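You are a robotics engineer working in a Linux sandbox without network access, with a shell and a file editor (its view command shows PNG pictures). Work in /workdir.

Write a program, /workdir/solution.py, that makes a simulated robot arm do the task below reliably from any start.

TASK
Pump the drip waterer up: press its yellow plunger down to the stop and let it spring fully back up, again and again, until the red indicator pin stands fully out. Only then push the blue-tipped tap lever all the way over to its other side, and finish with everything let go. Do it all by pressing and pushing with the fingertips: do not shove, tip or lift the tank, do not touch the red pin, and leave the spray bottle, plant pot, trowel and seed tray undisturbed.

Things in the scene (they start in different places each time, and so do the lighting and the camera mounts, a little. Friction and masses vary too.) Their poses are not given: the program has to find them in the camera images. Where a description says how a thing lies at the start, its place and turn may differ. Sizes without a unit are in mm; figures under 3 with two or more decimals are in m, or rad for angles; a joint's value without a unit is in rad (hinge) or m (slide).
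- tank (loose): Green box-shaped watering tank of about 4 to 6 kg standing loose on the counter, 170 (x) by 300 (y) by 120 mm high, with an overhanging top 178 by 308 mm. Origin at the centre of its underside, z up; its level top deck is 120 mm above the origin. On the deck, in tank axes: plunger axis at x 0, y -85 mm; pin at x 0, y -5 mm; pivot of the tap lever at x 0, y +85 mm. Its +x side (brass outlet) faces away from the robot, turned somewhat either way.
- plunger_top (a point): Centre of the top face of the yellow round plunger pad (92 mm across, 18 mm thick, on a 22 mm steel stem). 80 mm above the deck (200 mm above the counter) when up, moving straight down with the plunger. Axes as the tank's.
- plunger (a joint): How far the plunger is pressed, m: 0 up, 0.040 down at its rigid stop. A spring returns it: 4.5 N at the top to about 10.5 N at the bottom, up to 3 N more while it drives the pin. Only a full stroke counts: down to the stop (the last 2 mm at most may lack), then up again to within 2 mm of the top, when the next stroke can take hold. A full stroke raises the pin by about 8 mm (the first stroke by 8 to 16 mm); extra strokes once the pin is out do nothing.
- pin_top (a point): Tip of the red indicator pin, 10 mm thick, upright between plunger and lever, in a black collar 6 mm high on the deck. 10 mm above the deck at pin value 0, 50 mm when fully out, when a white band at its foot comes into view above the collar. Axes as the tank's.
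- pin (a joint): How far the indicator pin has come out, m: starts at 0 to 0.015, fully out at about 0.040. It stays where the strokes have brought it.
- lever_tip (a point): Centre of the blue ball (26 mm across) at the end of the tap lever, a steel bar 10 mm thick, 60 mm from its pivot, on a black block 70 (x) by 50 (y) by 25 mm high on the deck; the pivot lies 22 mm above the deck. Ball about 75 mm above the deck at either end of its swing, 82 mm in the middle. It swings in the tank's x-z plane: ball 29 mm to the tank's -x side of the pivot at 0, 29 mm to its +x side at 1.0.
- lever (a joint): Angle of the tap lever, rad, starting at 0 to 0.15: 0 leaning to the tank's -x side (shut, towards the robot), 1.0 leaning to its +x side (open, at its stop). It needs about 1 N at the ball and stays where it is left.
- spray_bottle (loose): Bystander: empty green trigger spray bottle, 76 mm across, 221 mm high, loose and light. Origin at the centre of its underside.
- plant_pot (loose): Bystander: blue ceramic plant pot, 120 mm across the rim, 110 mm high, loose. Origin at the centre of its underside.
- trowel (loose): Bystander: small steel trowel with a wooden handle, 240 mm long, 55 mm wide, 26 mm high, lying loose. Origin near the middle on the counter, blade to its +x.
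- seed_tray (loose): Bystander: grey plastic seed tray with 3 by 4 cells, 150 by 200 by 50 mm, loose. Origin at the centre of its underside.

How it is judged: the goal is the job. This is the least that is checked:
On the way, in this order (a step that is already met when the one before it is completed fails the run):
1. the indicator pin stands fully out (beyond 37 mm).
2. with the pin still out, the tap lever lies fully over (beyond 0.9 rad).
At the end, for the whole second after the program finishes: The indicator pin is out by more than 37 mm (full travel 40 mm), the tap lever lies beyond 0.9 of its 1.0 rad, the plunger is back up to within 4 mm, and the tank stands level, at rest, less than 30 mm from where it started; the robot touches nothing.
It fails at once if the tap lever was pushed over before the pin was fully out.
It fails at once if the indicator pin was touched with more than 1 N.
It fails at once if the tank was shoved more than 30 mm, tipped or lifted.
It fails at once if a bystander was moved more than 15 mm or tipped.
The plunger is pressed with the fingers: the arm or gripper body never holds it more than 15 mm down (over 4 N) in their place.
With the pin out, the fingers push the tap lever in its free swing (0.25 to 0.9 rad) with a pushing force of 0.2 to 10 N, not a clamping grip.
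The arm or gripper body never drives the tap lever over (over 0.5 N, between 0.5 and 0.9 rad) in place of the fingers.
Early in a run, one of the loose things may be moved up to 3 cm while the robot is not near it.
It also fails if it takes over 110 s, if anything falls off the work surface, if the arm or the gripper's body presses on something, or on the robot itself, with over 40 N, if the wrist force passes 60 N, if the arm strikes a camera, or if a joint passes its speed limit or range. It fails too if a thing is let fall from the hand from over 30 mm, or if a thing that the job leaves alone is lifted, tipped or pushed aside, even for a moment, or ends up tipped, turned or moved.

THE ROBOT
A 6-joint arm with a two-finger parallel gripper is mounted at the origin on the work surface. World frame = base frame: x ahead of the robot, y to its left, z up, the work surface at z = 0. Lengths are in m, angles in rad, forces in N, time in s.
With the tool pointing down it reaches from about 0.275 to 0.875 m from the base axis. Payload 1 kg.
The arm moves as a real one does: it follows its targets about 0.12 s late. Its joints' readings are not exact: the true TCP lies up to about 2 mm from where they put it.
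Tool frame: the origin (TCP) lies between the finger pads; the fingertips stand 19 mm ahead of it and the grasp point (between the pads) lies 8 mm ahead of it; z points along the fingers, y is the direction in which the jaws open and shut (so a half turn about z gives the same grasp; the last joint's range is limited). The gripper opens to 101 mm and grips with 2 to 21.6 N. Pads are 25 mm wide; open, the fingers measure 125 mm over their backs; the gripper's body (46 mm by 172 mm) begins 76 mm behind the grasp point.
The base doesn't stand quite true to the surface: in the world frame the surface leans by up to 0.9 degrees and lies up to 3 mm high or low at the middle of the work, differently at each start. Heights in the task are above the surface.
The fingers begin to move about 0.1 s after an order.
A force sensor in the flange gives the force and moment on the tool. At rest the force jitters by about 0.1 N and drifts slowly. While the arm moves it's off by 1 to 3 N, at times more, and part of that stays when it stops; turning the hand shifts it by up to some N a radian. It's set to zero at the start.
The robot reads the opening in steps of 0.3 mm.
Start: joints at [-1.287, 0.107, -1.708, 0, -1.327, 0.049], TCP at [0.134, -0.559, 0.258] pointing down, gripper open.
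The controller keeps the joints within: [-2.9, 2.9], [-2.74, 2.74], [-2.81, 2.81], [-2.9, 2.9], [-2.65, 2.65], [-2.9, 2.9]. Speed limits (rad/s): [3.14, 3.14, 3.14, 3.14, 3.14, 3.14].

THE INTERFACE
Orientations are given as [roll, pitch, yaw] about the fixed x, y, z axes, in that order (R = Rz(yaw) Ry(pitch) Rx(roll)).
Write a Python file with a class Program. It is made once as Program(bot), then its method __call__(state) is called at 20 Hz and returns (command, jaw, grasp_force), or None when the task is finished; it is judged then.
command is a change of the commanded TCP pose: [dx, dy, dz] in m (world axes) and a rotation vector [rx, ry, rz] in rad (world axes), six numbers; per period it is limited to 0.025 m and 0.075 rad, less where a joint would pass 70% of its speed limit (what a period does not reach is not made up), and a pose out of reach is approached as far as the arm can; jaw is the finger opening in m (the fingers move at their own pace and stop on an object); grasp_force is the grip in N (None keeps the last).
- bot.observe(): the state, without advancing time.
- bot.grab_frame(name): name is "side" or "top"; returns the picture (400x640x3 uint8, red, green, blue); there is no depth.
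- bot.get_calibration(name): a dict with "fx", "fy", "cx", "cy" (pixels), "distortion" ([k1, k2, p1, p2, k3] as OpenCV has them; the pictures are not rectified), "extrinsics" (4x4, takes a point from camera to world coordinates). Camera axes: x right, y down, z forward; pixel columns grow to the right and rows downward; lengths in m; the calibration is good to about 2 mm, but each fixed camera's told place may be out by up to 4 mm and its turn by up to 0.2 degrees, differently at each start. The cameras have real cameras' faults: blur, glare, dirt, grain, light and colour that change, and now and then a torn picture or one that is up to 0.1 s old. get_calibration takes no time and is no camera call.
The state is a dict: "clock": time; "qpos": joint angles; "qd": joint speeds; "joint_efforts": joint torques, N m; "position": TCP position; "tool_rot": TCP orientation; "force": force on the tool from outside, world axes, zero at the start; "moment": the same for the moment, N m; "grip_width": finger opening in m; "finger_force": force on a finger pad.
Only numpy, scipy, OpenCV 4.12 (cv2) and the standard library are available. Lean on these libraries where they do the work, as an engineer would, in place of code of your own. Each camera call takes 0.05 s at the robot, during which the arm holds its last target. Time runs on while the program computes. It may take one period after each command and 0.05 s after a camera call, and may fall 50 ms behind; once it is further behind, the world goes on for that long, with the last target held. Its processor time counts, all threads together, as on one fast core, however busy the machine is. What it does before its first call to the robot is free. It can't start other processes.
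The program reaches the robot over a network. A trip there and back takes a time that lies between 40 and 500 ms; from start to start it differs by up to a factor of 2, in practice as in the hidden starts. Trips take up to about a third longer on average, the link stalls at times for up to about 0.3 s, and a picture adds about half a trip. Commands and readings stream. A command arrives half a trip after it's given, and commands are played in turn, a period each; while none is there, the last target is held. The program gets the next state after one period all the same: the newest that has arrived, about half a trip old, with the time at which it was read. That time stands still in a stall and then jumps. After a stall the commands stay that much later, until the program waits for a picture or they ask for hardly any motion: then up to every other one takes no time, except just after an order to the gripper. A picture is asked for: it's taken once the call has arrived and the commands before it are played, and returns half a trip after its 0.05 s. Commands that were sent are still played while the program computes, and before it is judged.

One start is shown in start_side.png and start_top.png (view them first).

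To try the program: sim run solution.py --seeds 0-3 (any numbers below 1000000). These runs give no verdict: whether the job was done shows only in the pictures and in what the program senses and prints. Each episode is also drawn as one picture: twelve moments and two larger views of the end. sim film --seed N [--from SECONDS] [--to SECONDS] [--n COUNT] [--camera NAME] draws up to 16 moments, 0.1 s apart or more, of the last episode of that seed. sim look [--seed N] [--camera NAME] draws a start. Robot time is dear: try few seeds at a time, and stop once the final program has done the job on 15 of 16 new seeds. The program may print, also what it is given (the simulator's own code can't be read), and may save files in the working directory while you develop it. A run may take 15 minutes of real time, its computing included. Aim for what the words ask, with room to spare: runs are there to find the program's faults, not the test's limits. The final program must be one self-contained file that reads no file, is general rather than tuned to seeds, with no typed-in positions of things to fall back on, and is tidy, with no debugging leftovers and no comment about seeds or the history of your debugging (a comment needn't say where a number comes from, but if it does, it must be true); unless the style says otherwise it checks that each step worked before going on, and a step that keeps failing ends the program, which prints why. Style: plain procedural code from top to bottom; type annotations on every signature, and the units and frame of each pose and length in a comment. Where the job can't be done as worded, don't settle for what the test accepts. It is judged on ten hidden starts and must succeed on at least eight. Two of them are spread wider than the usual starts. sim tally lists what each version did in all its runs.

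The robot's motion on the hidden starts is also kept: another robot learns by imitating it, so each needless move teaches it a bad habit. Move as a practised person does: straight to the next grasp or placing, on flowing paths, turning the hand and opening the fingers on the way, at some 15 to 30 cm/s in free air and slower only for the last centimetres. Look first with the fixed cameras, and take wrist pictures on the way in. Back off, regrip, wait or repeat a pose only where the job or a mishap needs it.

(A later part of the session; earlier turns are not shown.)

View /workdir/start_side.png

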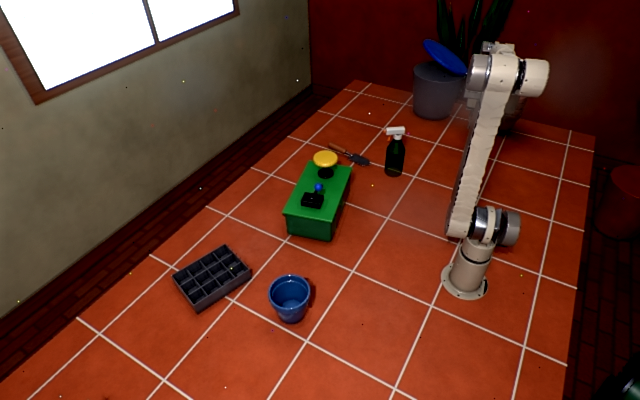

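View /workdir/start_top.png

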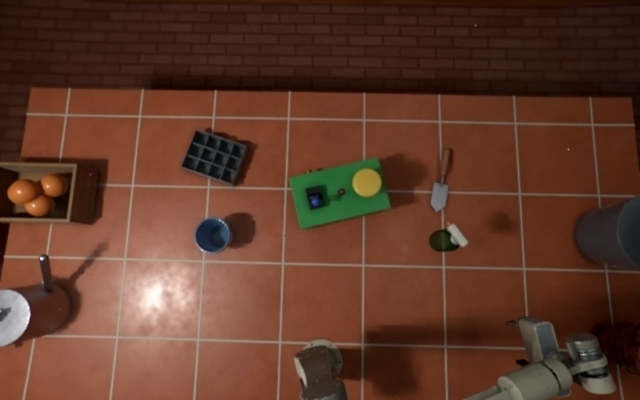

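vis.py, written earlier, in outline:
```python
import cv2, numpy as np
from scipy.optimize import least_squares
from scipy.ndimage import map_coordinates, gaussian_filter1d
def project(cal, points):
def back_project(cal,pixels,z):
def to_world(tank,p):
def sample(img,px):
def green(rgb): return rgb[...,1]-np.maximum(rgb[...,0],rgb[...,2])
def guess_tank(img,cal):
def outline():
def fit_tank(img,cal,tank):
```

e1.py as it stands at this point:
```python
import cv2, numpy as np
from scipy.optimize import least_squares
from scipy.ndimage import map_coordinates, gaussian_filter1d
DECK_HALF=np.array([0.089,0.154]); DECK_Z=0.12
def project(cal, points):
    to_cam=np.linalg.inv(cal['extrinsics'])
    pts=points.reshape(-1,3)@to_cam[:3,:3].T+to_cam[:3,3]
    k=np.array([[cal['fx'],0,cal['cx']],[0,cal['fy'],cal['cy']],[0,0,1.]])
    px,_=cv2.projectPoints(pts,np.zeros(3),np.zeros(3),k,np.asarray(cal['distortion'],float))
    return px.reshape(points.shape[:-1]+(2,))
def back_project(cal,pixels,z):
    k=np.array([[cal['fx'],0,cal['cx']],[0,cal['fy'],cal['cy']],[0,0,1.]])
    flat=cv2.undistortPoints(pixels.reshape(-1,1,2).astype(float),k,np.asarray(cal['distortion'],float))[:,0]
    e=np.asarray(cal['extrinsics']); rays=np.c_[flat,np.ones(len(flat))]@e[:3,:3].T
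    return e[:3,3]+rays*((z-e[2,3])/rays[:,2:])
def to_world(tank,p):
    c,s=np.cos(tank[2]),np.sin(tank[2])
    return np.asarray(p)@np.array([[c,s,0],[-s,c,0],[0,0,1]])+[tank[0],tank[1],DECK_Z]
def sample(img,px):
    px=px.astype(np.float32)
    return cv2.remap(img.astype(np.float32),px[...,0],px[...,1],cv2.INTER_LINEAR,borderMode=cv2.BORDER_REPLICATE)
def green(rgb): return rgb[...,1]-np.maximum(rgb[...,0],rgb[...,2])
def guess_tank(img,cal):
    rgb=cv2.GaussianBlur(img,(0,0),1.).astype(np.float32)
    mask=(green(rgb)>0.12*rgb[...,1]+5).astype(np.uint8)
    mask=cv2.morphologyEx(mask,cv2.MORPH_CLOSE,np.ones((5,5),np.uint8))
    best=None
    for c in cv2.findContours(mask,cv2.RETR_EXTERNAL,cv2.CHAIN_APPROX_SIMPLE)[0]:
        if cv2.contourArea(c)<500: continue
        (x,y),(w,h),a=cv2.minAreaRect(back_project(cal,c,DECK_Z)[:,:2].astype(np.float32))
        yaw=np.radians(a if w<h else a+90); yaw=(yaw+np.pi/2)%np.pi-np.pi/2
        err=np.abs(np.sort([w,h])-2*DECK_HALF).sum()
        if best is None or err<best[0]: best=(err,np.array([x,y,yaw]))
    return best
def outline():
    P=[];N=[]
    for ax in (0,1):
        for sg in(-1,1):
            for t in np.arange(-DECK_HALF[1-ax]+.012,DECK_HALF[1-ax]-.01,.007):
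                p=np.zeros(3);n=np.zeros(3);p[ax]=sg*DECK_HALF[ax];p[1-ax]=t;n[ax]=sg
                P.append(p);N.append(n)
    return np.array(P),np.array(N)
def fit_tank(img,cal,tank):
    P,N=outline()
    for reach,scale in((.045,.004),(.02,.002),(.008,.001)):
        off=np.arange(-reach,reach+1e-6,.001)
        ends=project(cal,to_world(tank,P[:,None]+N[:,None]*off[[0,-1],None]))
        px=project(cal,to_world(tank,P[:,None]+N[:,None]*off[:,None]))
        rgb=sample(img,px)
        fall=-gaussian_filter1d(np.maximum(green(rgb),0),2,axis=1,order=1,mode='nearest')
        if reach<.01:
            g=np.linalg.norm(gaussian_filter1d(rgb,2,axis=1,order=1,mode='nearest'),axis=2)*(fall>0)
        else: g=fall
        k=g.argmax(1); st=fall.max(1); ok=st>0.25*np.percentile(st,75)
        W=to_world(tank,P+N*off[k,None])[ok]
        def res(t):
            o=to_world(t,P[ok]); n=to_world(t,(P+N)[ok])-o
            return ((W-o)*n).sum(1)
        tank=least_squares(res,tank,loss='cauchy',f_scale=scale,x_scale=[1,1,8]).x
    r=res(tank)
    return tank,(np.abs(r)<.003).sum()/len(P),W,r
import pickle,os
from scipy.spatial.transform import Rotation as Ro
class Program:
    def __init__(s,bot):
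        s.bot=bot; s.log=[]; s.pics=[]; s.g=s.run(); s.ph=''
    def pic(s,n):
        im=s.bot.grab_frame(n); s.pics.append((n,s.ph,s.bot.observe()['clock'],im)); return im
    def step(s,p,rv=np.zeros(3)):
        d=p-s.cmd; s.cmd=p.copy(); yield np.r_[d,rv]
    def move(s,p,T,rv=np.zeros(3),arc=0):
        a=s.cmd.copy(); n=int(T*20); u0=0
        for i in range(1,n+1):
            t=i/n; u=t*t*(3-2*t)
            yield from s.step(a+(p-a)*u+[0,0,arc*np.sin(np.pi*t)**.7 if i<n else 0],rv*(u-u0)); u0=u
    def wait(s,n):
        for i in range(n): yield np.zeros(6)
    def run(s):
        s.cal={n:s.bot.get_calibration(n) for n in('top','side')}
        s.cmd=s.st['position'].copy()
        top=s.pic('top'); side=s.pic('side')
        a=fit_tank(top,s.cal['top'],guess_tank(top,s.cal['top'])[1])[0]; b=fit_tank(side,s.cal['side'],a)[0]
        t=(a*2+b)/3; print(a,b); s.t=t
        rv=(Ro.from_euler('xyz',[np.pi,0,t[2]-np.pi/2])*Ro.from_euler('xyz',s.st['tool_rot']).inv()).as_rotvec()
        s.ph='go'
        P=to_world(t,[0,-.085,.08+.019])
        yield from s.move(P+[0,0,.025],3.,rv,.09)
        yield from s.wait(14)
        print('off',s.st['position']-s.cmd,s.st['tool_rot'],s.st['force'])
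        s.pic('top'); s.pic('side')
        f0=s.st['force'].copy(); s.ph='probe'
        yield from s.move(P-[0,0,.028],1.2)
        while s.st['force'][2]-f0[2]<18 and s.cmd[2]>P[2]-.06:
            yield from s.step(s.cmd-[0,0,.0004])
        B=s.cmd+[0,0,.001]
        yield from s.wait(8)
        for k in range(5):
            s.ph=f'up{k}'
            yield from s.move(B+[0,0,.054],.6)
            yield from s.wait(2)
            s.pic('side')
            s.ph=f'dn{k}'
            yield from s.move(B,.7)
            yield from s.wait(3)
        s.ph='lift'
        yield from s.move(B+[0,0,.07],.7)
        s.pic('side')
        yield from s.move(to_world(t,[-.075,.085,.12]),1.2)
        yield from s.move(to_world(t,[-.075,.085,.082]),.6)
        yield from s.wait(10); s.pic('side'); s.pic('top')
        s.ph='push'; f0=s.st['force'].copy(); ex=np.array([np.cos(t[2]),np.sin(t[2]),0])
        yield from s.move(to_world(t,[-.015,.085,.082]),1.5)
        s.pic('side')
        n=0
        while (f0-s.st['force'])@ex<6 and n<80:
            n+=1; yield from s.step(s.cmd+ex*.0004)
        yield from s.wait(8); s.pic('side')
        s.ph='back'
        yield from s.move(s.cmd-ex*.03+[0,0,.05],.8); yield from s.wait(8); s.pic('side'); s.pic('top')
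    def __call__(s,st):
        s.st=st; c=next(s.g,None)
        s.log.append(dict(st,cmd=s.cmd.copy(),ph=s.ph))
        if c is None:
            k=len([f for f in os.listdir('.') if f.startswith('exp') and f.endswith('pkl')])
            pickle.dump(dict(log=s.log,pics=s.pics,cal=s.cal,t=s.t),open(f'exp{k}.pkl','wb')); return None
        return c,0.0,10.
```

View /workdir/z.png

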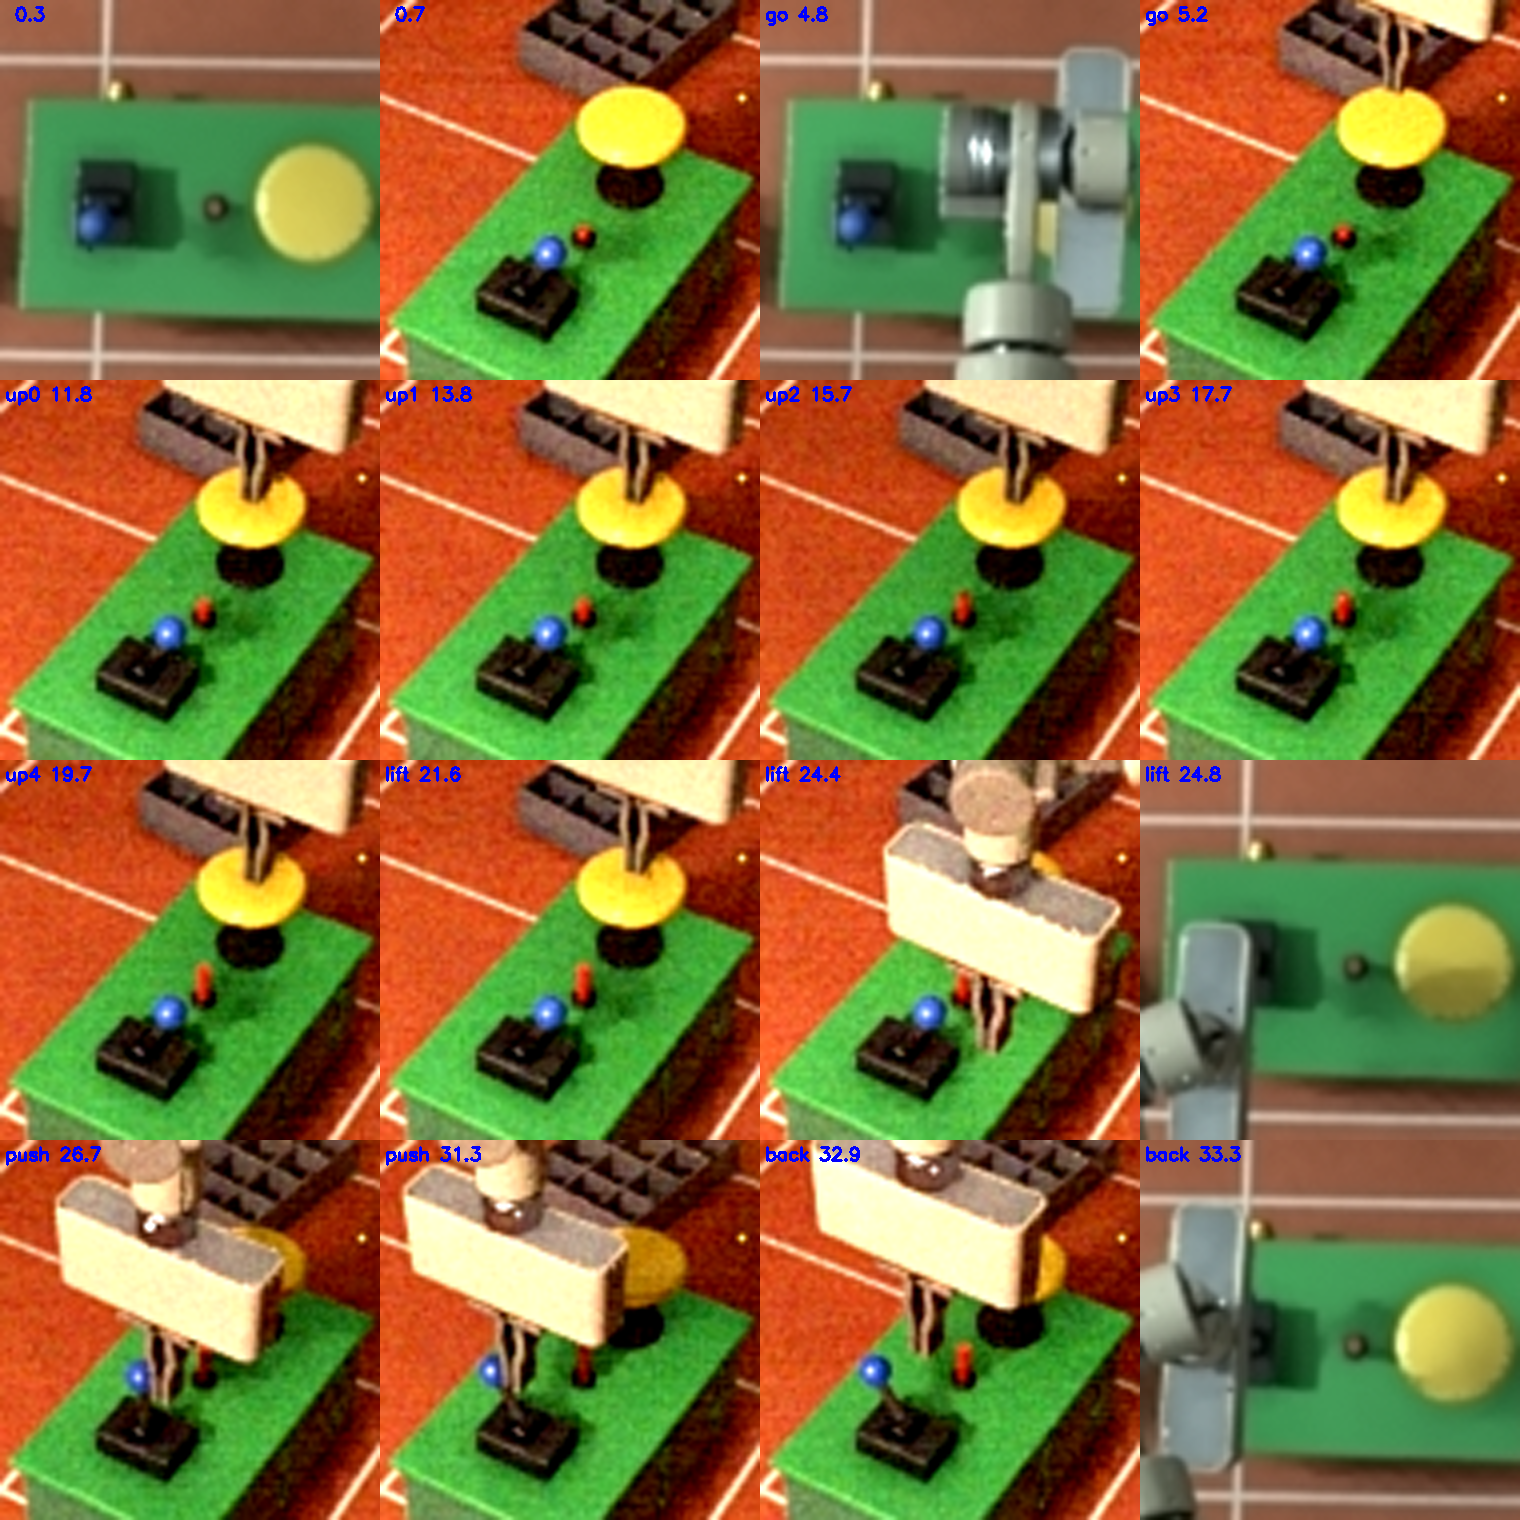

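```bash
cd /workdir; cat > t2.py <<'E'
from vis import *
import pickle
d=pickle.load(open('exp0.pkl','rb'))
L=d['log']; k=0; prev=1
out=[]
for a,b in zip(L,L[1:]):
    z=b['position'][2]*1e3
    if b['ph'] in('push','back','go'): continue
    if z<224 and z<a['position'][2]*1e3-1: out.append('%.0f:%.1f'%(223.7-z,b['force'][2]-4.5-.15*(223.7-z)))
    if z>225 and out: print(*out); out=[]
cal=d['cal']['side']; r=[];r2=[];r3=[]
t=fit_tank(d['pics'][1][3],cal,d['t'])[0]
np.set_printoptions(linewidth=200)
for n,ph,tt,im in d['pics']:
    if n!='side' or ph=='push': continue
    c=project(cal,to_world(t,[0,-.005,.025])).astype(int)
    cr=im[c[1]-13:c[1]+13,c[0]-7:c[0]+8]
    f=lambda x:cv2.resize(x,None,fx=10,fy=10,interpolation=cv2.INTER_NEAREST)
    z=f(cr).copy()
    for h in (0,.01,.05):
        p=project(cal,to_world(t,[0,-.005,h])); cv2.circle(z,tuple(((p-c+[7,13]+.5)*10).astype(int)),2,(255,255,255),-1)
    r.append(z); y=cv2.cvtColor(cr,cv2.COLOR_RGB2YCrCb); r2.append(f(np.dstack([y[...,0]]*3))); r3.append(f(np.dstack([y[...,1]]*3)))
cv2.imwrite('z.png',np.vstack([np.hstack(x) for x in(r,r2,r3)])[:,:,::-1])
E
python3 t2.py
```

View /workdir/z.png

```text
1:-1.3 5:-0.1 9:-0.9 11:-1.3 13:-0.6 14:0.7 15:1.1
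2:0.3 6:1.8 10:1.2 17:-0.3 22:-0.5 27:-0.4 31:0.0 35:-0.2 39:0.6
3:-0.6 7:0.6 12:0.3 18:1.7 23:2.6 27:2.6 32:2.0 36:1.3 39:0.6 40:5.6
1:-1.3 4:0.6 9:1.3 15:0.4 21:0.7 25:-0.3 31:-0.8 35:-0.4 39:0.7 40:1.3
-0:-3.8 2:-0.7 7:-0.4 12:-0.6 17:0.5 23:2.1 26:1.7 31:1.7 36:1.1 39:1.2
0:0.3 3:0.5 6:1.2 12:0.7 16:0.7 21:0.3 27:0.5 30:-0.1 37:-0.3 39:0.9
```

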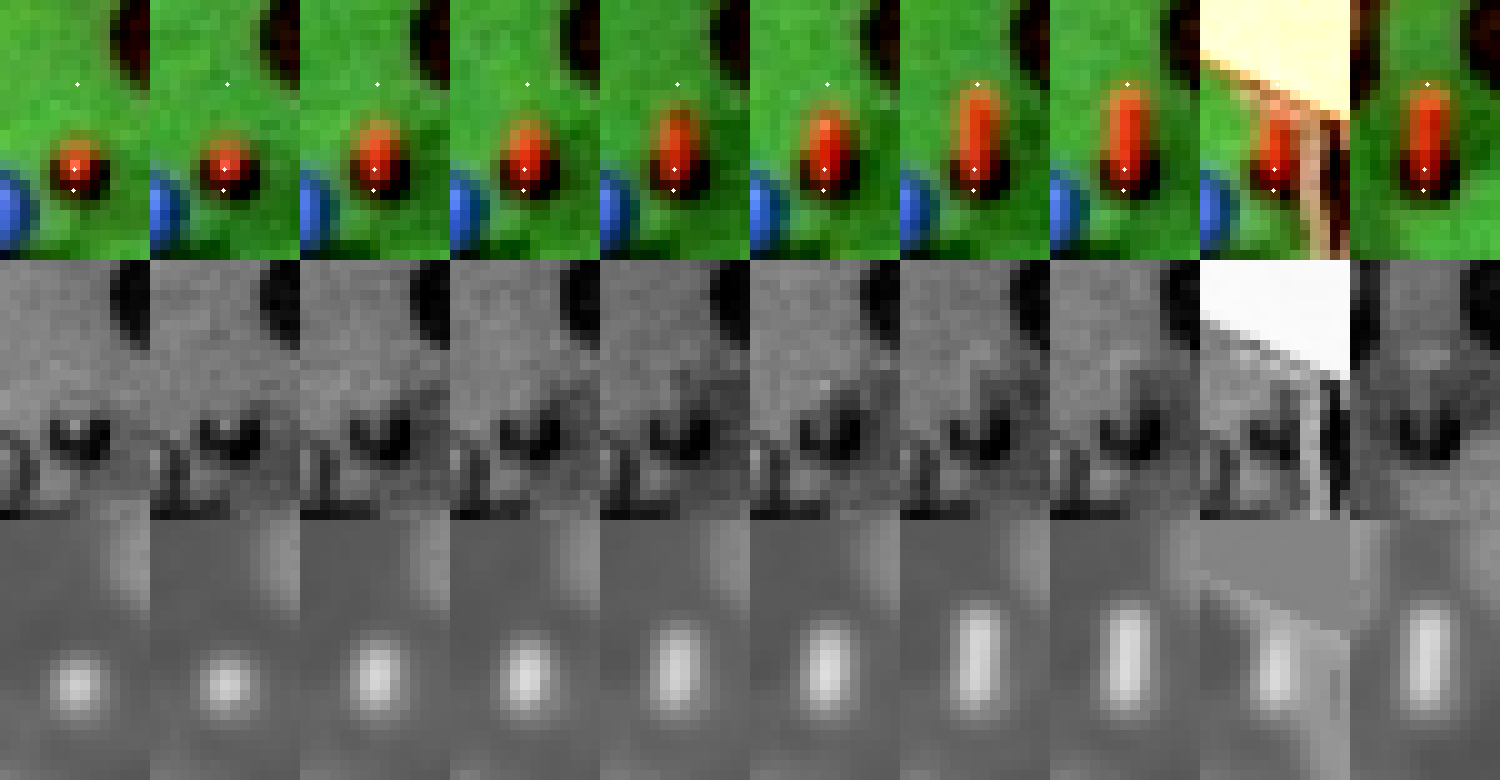

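```bash
cd /workdir; python3 - <<'E'
import pickle,numpy as np
d=pickle.load(open('exp0.pkl','rb'))
for l in d['log']:
    if 11.2<l['clock']<17.9 or 20.4<l['clock']<22: print(l['ph'],'%.2f'%l['clock'],'%.1f'%(l['position'][2]*1e3),*l['force'].round(1), l['grip_width'])
E
```

```text
up0 11.26 191.7 -2.7 1.9 6.8 0.000326
up0 11.32 199.0 -2.8 1.6 5.2 0.000326
dn0 11.37 205.0 -3.0 1.9 4.9 0.000326
dn0 11.84 226.0 0.0 0.9 0.1 0.000326
dn0 11.89 226.4 -0.0 1.0 0.0 0.000326
dn0 11.93 226.6 -0.3 0.9 -0.0 0.000326
dn0 11.98 226.9 -0.0 1.0 -0.0 0.000326
dn0 12.04 227.2 -0.0 0.8 -0.5 0.000326
dn0 12.09 227.4 -0.1 1.1 0.0 0.000326
dn0 12.14 227.5 -0.0 0.7 -0.2 0.000326
dn0 12.18 227.4 -0.3 1.2 0.1 0.000326
dn0 12.24 226.5 0.2 1.6 0.2 0.000326
dn0 12.27 225.6 0.2 1.3 0.5 0.000326
dn0 12.32 222.0 -0.6 1.6 5.0 0.000326
dn0 12.39 217.6 -2.1 1.2 7.2 0.000326
dn0 12.43 213.3 -2.6 0.9 7.2 0.000326
dn0 12.48 207.2 -2.2 1.6 6.7 0.000326
dn0 12.53 201.4 -1.9 0.7 7.3 0.000326
dn0 12.57 197.2 -2.0 1.8 8.1 0.000326
up1 12.62 192.3 -2.6 1.8 9.2 0.000326
up1 12.67 188.5 -2.3 2.0 9.6 0.000326
up1 12.73 184.3 -3.2 1.9 11.0 0.000326
up1 12.78 183.7 -4.7 2.0 12.9 0.000326
up1 12.84 183.6 -5.8 2.2 16.6 0.000326
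up1 12.88 183.6 -6.0 2.5 17.1 0.000326
up1 12.93 183.6 -6.4 2.4 17.1 0.000326
up1 12.98 183.6 -6.3 2.6 17.6 0.000326
up1 13.03 183.6 -5.5 2.5 15.7 0.000326
up1 13.09 183.7 -3.3 1.7 10.4 0.000326
up1 13.14 185.3 -1.3 1.9 8.1 0.000326
up1 13.18 188.0 -0.7 1.7 6.3 0.000326
up1 13.23 194.4 -0.9 2.1 6.1 0.000326
up1 13.28 200.3 -0.6 2.7 5.8 0.000326
dn1 13.33 206.3 -1.5 2.1 4.9 0.000326
dn1 13.80 225.9 0.0 1.1 -0.0 0.000326
dn1 13.84 226.0 0.1 0.6 -0.3 0.000326
dn1 13.88 226.2 -0.2 1.1 -0.0 0.000326
dn1 13.95 226.7 -0.2 1.2 -0.1 0.000326
dn1 13.98 227.0 -0.3 1.0 0.3 0.000326
dn1 14.06 227.4 -0.5 1.1 -0.3 0.000326
dn1 14.10 227.4 -0.4 1.0 0.0 0.000326
dn1 14.15 227.2 -0.1 1.1 0.1 0.000326
dn1 14.21 226.4 -0.2 1.0 0.9 0.000326
dn1 14.24 225.0 -0.1 0.8 0.7 0.000326
dn1 14.31 221.0 -1.3 1.8 4.3 0.000326
dn1 14.36 217.2 -2.1 1.1 6.1 0.000326
dn1 14.41 211.6 -1.1 1.0 6.6 0.000326
dn1 14.46 205.7 -1.9 0.6 8.9 0.000326
dn1 14.51 201.2 -2.5 0.9 10.5 0.000326
dn1 14.56 196.6 -3.0 1.3 11.1 0.000326
up2 14.61 191.6 -3.2 1.5 11.3 0.000326
up2 14.65 187.8 -3.4 2.0 11.2 0.000326
up2 14.69 184.9 -3.8 2.0 10.9 0.000326
up2 14.76 183.6 -5.0 1.9 16.1 0.000326
up2 14.80 183.6 -5.7 2.1 17.7 0.000326
up2 14.86 183.6 -6.6 2.5 17.8 0.000326
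up2 14.90 183.6 -6.5 2.3 17.6 0.000326
up2 14.96 183.6 -6.6 2.2 17.8 0.000326
up2 15.00 183.6 -5.5 2.1 15.5 0.000326
up2 15.05 183.7 -3.2 1.3 10.5 0.000326
up2 15.09 184.7 -2.1 1.0 8.3 0.000326
up2 15.14 188.5 -1.0 2.0 6.2 0.000326
up2 15.21 195.2 -0.2 1.6 6.0 0.000326
up2 15.24 198.9 -0.4 0.9 5.3 0.000326
dn2 15.31 207.0 0.6 1.5 4.0 0.000326
dn2 15.78 225.9 0.1 1.0 0.1 0.000326
dn2 15.82 226.0 -0.5 0.9 -0.1 0.000326
dn2 15.85 226.1 -0.3 1.0 0.2 0.000326
dn2 15.92 226.7 -0.1 0.9 -0.3 0.000326
dn2 15.96 227.0 -0.1 1.0 -0.2 0.000326
dn2 15.98 227.2 -0.3 0.9 -0.2 0.000326
dn2 15.98 227.2 -0.3 0.9 -0.2 0.000326
dn2 16.12 227.3 -0.1 1.0 -0.2 0.000326
dn2 16.16 226.9 -0.4 1.1 0.2 0.000326
dn2 16.21 225.1 -1.1 1.1 0.7 0.000326
dn2 16.26 222.2 -0.0 0.8 3.4 0.000326
dn2 16.32 219.8 -1.6 0.8 5.7 0.000326
dn2 16.38 215.0 -2.6 1.5 7.1 0.000326
dn2 16.43 209.0 -2.1 1.4 7.1 0.000326
dn2 16.48 203.1 -2.4 1.3 8.3 0.000326
dn2 16.52 198.9 -2.3 1.2 7.9 0.000326
up3 16.57 193.0 -1.9 0.3 8.3 0.000326
up3 16.62 188.4 -1.5 0.7 9.4 0.000326
up3 16.68 185.0 -2.9 0.9 11.0 0.000326
up3 16.73 183.7 -4.3 1.7 11.8 0.000326
up3 16.75 183.6 -5.1 2.1 18.4 0.000326
up3 16.82 183.6 -6.2 2.2 17.3 0.000326
up3 16.88 183.6 -6.2 2.1 17.3 0.000326
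up3 16.93 183.6 -6.4 2.3 17.5 0.000326
up3 16.96 183.6 -6.4 2.3 17.5 0.000326
up3 17.02 183.7 -4.3 1.8 11.9 0.000326
up3 17.07 184.4 -1.8 1.5 9.2 0.000326
up3 17.12 187.2 -2.1 1.1 7.3 0.000326
up3 17.18 193.3 -1.3 1.5 6.3 0.000326
up3 17.22 198.2 -0.5 1.4 6.4 0.000326
dn3 17.27 205.2 -0.3 0.7 5.0 0.000326
dn3 17.76 225.9 0.3 1.0 0.0 0.000326
dn3 17.80 226.0 -0.2 0.9 -0.2 0.000326
dn3 17.85 226.3 -0.3 1.3 -0.1 0.000326
dn4 20.47 196.3 -3.2 1.8 9.1 0.000326
lift 20.49 193.8 -3.2 1.2 8.9 0.000326
lift 20.57 187.1 -2.6 1.2 9.7 0.000326
lift 20.62 184.2 -3.4 1.5 11.3 0.000326
lift 20.68 183.6 -5.7 2.4 18.8 0.000326
lift 20.71 183.6 -6.2 2.1 17.5 0.000326
lift 20.74 183.6 -6.7 2.4 17.5 0.000326
lift 20.82 183.6 -6.5 2.4 17.4 0.000326
lift 20.87 183.6 -6.4 2.3 17.7 0.000326
lift 20.93 183.7 -5.4 2.0 14.7 0.000326
lift 20.98 183.8 -3.6 1.5 10.0 0.000326
lift 21.02 185.1 -2.0 1.5 8.1 0.000326
lift 21.07 190.0 -1.3 1.9 6.9 0.000326
lift 21.12 194.5 -1.2 1.6 6.0 0.000326
lift 21.18 201.4 -0.6 2.2 5.1 0.000326
lift 21.22 207.0 -0.0 1.5 4.1 0.000326
lift 21.68 242.3 -0.4 1.4 0.3 0.000326
lift 21.74 242.1 -0.4 1.4 -0.1 0.000326
lift 21.78 242.5 -0.3 1.2 0.1 0.000326
lift 21.83 243.0 -0.5 1.1 0.1 0.000326
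lift 21.88 243.1 -0.4 0.9 0.3 0.000326
lift 21.93 243.2 -0.3 0.9 0.3 0.000326
lift 21.99 243.3 -0.3 0.9 0.1 0.000326
```

```bash
cd /workdir; cat >> vis.py <<'E'
def read_pin(img,cal,tank,full=False):
    h=np.arange(0,.075,.0005)
    px=project(cal,to_world(tank,np.c_[0*h,0*h-.005,h]))
    rgb=sample(img,px[:,None]+np.array([[-1,0],[-.5,0],[0,0],[.5,0],[1,0]])).mean(1)
    red=rgb[:,0]-rgb[:,1]
    pk=red[h<.05].argmax(); lo=red[pk:].min(); mid=(red[pk]+lo)/2
    k=pk+np.argmax(red[pk:]<mid)
    return (h[k]-.01,red[pk]-lo)
E
cat > t3.py <<'E'
from vis import *
import pickle,sys
d=pickle.load(open(sys.argv[1],'rb'));cal=d['cal']['side']
for n,ph,tt,im in d['pics']:
    if n=='side':
        t,q=fit_tank(im,cal,d['t'])[:2]; print(ph,t.round(4),round(q,2),np.round(read_pin(im,cal,t),4))
E
python3 t3.py exp0.pkl
python3 - <<'E'
s=open('e1.py').read()
s=open('vis.py').read()+s[s.index('import pickle,os'):]
a=s.index("        s.pic('top'); s.pic('side')\n        f0"); b=s.index("    def __call__")
s=s[:a]+'''        def pin():
            return read_pin(s.pic('side'),s.cal['side'],b)[0]
        p=pin(); print('pin',p)
        B=P-[0,0,.043]
        var=[(.075,.5,0,.7),(.052,.6,40,.7),(.052,1.8,0,.7),(.052,.6,0,1.8),(.052,.6,0,.7)]
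        v=-1; Td=.7
        for k in range(9):
            s.ph=f'dn{k}'
            yield from s.move(B,Td); yield from s.wait(3)
            s.ph=f'up{k}'
            H,Tu,W,Td=var[min(k//2,4)]
            yield from s.move(B+[0,0,H],Tu); yield from s.wait(W)
            q=pin(); print(k,'pin',round(q,4),round(q-p,4),'next',H,Tu,W,Td); p=q
'''+s[b:]
s=s.replace("s.cmd=s.st['position'].copy()","s.cmd=np.array([.134,-.559,.258])").replace("Ro.from_euler('xyz',s.st['tool_rot'])","Ro.from_euler('xyz',[np.pi,0,s.st['tool_rot'][2]])")
open('e2.py','w').write(s)
E
sim run e2.py --seeds 0
```

```text
 [ 0.4566  0.0469 -0.009 ] 0.8 [1.250000e-02 2.296898e+02]
go [ 0.4567  0.0469 -0.0062] 0.83 [1.300000e-02 2.390063e+02]
up0 [ 0.4569  0.047  -0.0079] 0.75 [2.000000e-02 2.394711e+02]
up1 [ 0.4568  0.0471 -0.0058] 0.77 [2.050000e-02 2.507023e+02]
up2 [ 0.4568  0.047  -0.0078] 0.85 [2.650000e-02 2.234947e+02]
up3 [ 0.4569  0.0469 -0.0068] 0.79 [2.750000e-02 2.573715e+02]
up4 [ 0.4567  0.0468 -0.0054] 0.82 [3.700000e-02 2.350469e+02]
lift [ 0.4569  0.0469 -0.0061] 0.79 [3.750000e-02 2.458961e+02]
lift [ 0.4572  0.0474 -0.0056] 0.59 [3.000000e-02 1.470219e+02]
push [4.568e-01 4.750e-02 4.000e-04] 0.7 [3.85000e-02 9.52109e+01]
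push [ 0.4572  0.0475 -0.0085] 0.62 [3.70000e-02 8.40043e+01]
back [ 0.4571  0.0475 -0.0066] 0.69 [3.800000e-02 2.278828e+02]
seed 0: ran (30.92 s)
  peaks (forces smoothed over 0.04 s; joint_speed as a share of its limit): {'wrist_N': 12.38, 'joint_speed': 0.29}
  printed:
    [ 0.6189519  -0.00840206 -0.22032304] [ 0.61026907 -0.00586082 -0.22821375]
    off [-0.00043278 -0.00047587 -0.00067296] [ 3.14099450e+00 -1.74506729e-04 -1.79349436e+00] [ 3.06415121 -0.9775507  -0.45004026]
    pin 0.0105
    0 pin 0.019 0.0085 next 0.075 0.5 0 0.7
    1 pin 0.019 0.0 next 0.075 0.5 0 0.7
    2 pin 0.0185 -0.0005 next 0.052 0.6 40 0.7
    3 pin 0.019 0.0005 next 0.052 0.6 40 0.7
    4 pin 0.019 0.0 next 0.052 1.8 0 0.7
    5 pin 0.019 0.0 next 0.052 1.8 0 0.7
    6 pin 0.019 0.0 next 0.052 0.6 0 1.8
    7 pin 0.02 0.001 next 0.052 0.6 0 1.8
    8 pin 0.026 0.006 next 0.052 0.6 0 0.7
seed 0 drawn, picture: /workdir/pics/film_4_0.png
1 run
```

```bash
cd /workdir; cat > sh2.py <<'E'
import pickle,numpy as np,sys
d=pickle.load(open(sys.argv[1],'rb'))
out=[];prev=None
for l in d['log']:
    z=l['position'][2]*1e3
    if l['ph']=='go':continue
    if l['ph']!=prev and l['ph'].startswith('dn'): print(*out,'\n'); out=[l['ph']]
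    prev=l['ph']
    s='%.1f:%.1f'%(z,l['force'][2])
    out.append(s)
print(*out)
E
python3 sh2.py exp1.pkl
```

```text


dn0 243.3:-0.5 243.6:-0.9 243.3:-0.8 243.9:-0.3 244.4:-0.3 244.1:-0.4 243.5:-0.6 243.2:-0.1 241.6:0.5 237.9:0.2 231.9:-0.6 228.4:-1.0 219.2:3.1 214.6:6.2 210.1:7.9 205.1:9.6 199.3:8.7 191.4:9.9 187.9:10.8 184.5:10.5 182.7:10.7 182.4:10.6 182.5:11.4 182.6:10.7 182.8:9.7 185.0:7.7 191.3:5.3 

dn1 198.2:4.6 249.0:-0.0 247.9:-1.0 247.5:-0.6 248.5:-0.6 249.3:-0.2 249.3:-0.1 248.6:-0.3 247.6:0.3 244.2:0.6 238.5:0.4 232.0:1.0 221.9:0.5 215.4:4.6 209.0:6.6 203.3:7.9 197.1:7.9 189.7:9.0 185.5:9.2 183.4:10.2 182.6:10.8 182.3:10.7 182.2:10.6 182.2:11.0 182.4:9.8 184.7:7.2 188.8:5.0 

dn2 197.9:3.1 248.9:-0.3 247.6:-0.6 247.5:-0.7 248.5:0.2 249.2:-0.0 249.2:0.1 248.6:-0.6 247.4:0.6 245.1:1.0 237.5:0.3 230.7:-0.6 223.4:-0.5 218.3:3.1 210.9:7.4 204.9:7.7 197.7:6.8 193.0:7.0 186.1:9.4 183.5:10.4 182.7:11.0 182.4:11.1 182.3:11.2 182.3:11.0 182.5:10.1 183.4:9.6 185.5:7.4 190.8:6.1 193.3:6.5 198.0:5.5 207.8:3.5 212.4:3.3 218.2:3.0 220.8:3.5 222.9:-0.2 222.5:-0.5 222.4:-0.9 223.4:-0.5 224.7:-0.4 225.5:-0.6 226.0:-0.7 226.1:-0.2 226.3:-0.7 226.6:-0.4 226.9:-0.3 227.1:-0.5 227.3:-0.2 227.3:-0.2 227.3:-0.4 227.4:-0.6 227.4:-0.5 227.5:-0.5 227.5:-0.2 227.5:-0.3 227.5:-0.9 227.5:-0.5 227.5:-0.4 227.5:-0.1 227.5:-0.6 227.5:-0.3 227.5:-0.3 227.5:-0.6 227.5:-0.5 227.5:-0.7 227.5:-0.6 227.5:-0.5 227.5:-0.5 227.5:-0.7 227.5:-0.4 

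dn3 227.5:-0.7 227.5:-0.5 227.5:-0.3 227.5:-0.5 227.5:-0.6 227.5:-0.4 227.5:-0.6 227.5:-0.6 226.9:0.5 224.7:0.4 220.8:3.0 218.9:3.9 216.3:5.8 210.2:7.9 204.0:6.7 199.2:6.8 193.7:7.8 189.8:8.1 187.0:8.6 184.5:9.9 183.4:10.3 183.2:10.7 183.2:10.8 183.2:10.8 183.2:10.1 183.8:9.3 185.4:7.8 189.5:6.9 195.3:5.5 200.0:4.7 206.9:4.0 212.5:3.0 217.6:3.3 221.9:2.2 223.6:0.7 223.7:-0.4 223.1:-0.9 223.5:-0.6 223.9:-0.6 225.2:-0.2 225.7:-0.3 226.0:-0.2 226.2:-0.2 226.5:-0.2 226.9:-0.4 227.1:-0.4 227.2:-0.5 227.3:-0.4 227.4:-0.4 227.4:-0.5 227.4:-0.5 227.5:-0.2 227.5:-0.2 227.5:-0.3 227.5:-0.2 227.5:-0.2 227.5:-0.6 227.5:-0.5 227.5:-0.2 227.5:-0.4 227.5:-0.5 227.5:-0.4 227.5:-0.5 227.5:-0.4 227.5:-0.3 227.5:-0.4 227.5:-0.3 227.5:-0.2 227.5:-0.6 

dn4 227.5:-0.4 227.5:-0.5 227.5:-0.4 227.5:-0.7 227.5:-0.6 227.5:-0.1 227.5:-0.7 227.5:-0.3 227.1:0.4 225.2:1.0 221.9:0.8 217.8:5.2 214.3:6.4 209.3:7.1 203.3:7.1 197.6:6.9 195.2:7.5 195.2:7.5 187.6:8.6 184.1:9.8 183.4:10.3 183.3:10.5 183.3:10.3 183.2:10.6 183.2:10.5 183.2:10.3 183.3:10.5 183.4:10.0 184.0:10.1 184.7:9.6 185.3:9.7 186.4:8.8 187.9:8.0 188.8:7.4 189.7:7.1 191.9:6.6 193.9:6.2 195.4:6.2 197.8:4.9 199.4:5.1 201.7:4.7 203.6:5.0 205.2:4.6 207.2:4.5 209.1:4.4 210.9:3.7 212.7:3.9 213.7:3.9 215.6:3.1 217.4:3.4 218.5:2.9 220.5:2.2 221.7:2.5 

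dn5 221.5:2.2 226.5:-0.6 226.5:-0.3 226.6:-0.6 226.7:-0.6 227.0:-0.5 227.1:-0.5 227.1:-0.7 226.6:-0.4 224.4:0.4 220.2:3.9 219.2:4.2 214.4:7.4 209.2:6.9 202.1:6.3 199.2:6.0 192.9:7.9 189.2:8.5 186.0:9.8 184.0:10.3 183.3:10.5 183.2:10.8 183.2:11.1 183.2:10.4 183.2:11.0 183.2:10.9 183.2:10.6 183.4:10.6 184.0:10.0 184.7:9.2 185.7:9.1 186.3:8.8 188.0:7.6 189.1:7.3 190.6:7.3 192.1:6.7 194.4:6.2 195.0:6.6 197.4:5.8 200.0:5.7 201.6:5.1 203.5:4.8 205.5:4.6 207.4:4.6 209.3:4.3 211.1:4.0 212.6:3.5 214.1:3.2 215.7:3.5 217.3:3.2 218.4:3.3 220.4:3.0 221.8:3.0 

dn6 221.8:2.7 226.5:-0.7 226.6:-0.9 226.7:-0.6 226.9:-0.5 227.1:0.0 227.2:-0.2 227.0:-0.2 226.4:0.6 224.3:1.0 220.5:3.4 218.0:4.8 213.5:7.2 209.2:7.2 203.2:7.2 196.7:6.9 193.7:7.9 189.2:8.7 185.9:8.7 183.5:8.8 182.1:8.5 181.9:8.8 182.1:8.8 182.2:8.9 182.1:8.8 183.1:7.4 186.2:6.9 191.8:5.9 196.4:5.7 

dn7 202.1:5.1 223.2:-0.6 224.0:-0.4 225.0:-0.4 225.7:-0.6 226.0:-0.2 226.2:-0.3 226.5:-0.2 226.6:-0.3 226.5:-0.5 226.3:-0.8 226.3:-0.5 226.0:-0.4 225.5:-0.6 225.5:-0.6 225.5:-0.6 225.5:-0.6 225.5:-0.6 219.8:5.0 218.6:4.3 217.9:4.4 217.8:4.9 217.3:5.7 215.6:5.7 213.3:6.0 211.2:6.1 209.3:6.1 207.4:6.4 205.3:5.7 202.8:6.8 201.1:6.5 199.2:6.8 196.8:6.7 195.3:7.3 194.1:7.0 191.8:7.9 190.3:8.5 189.3:8.3 187.3:8.9 185.9:9.6 184.8:10.2 183.9:10.6 183.3:10.6 182.6:11.2 182.1:11.4 181.7:12.0 181.7:12.7 181.8:12.0 181.8:11.3 182.1:10.5 184.0:8.7 

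dn8 187.6:7.2 222.9:-0.3 223.8:-0.9 225.0:-0.0 225.6:-0.5 226.0:-0.5 226.4:-0.6 226.5:-0.6 226.6:-0.3 226.5:-0.5 226.4:-0.7 226.4:-0.7 226.4:-0.7 226.4:-0.7 223.1:-0.5 221.6:1.8 222.3:-0.3 222.0:-0.3 221.6:2.0 221.8:3.1 220.7:4.6 218.6:5.0 216.3:4.8 214.2:5.7 212.5:5.8 210.1:5.8 208.7:6.0 205.5:6.7 203.8:7.7 202.7:8.3 201.8:8.7 199.4:9.2 197.3:9.6 195.4:9.6 194.0:9.2 192.1:9.5 190.5:9.6 188.9:10.5 187.5:10.4 186.3:11.0 185.9:11.3 185.9:11.3 185.9:11.3 185.9:11.3 185.9:11.3 181.8:10.9 181.8:11.0 181.8:11.2 181.8:11.5 181.8:11.1 182.2:10.2 183.9:9.1
```

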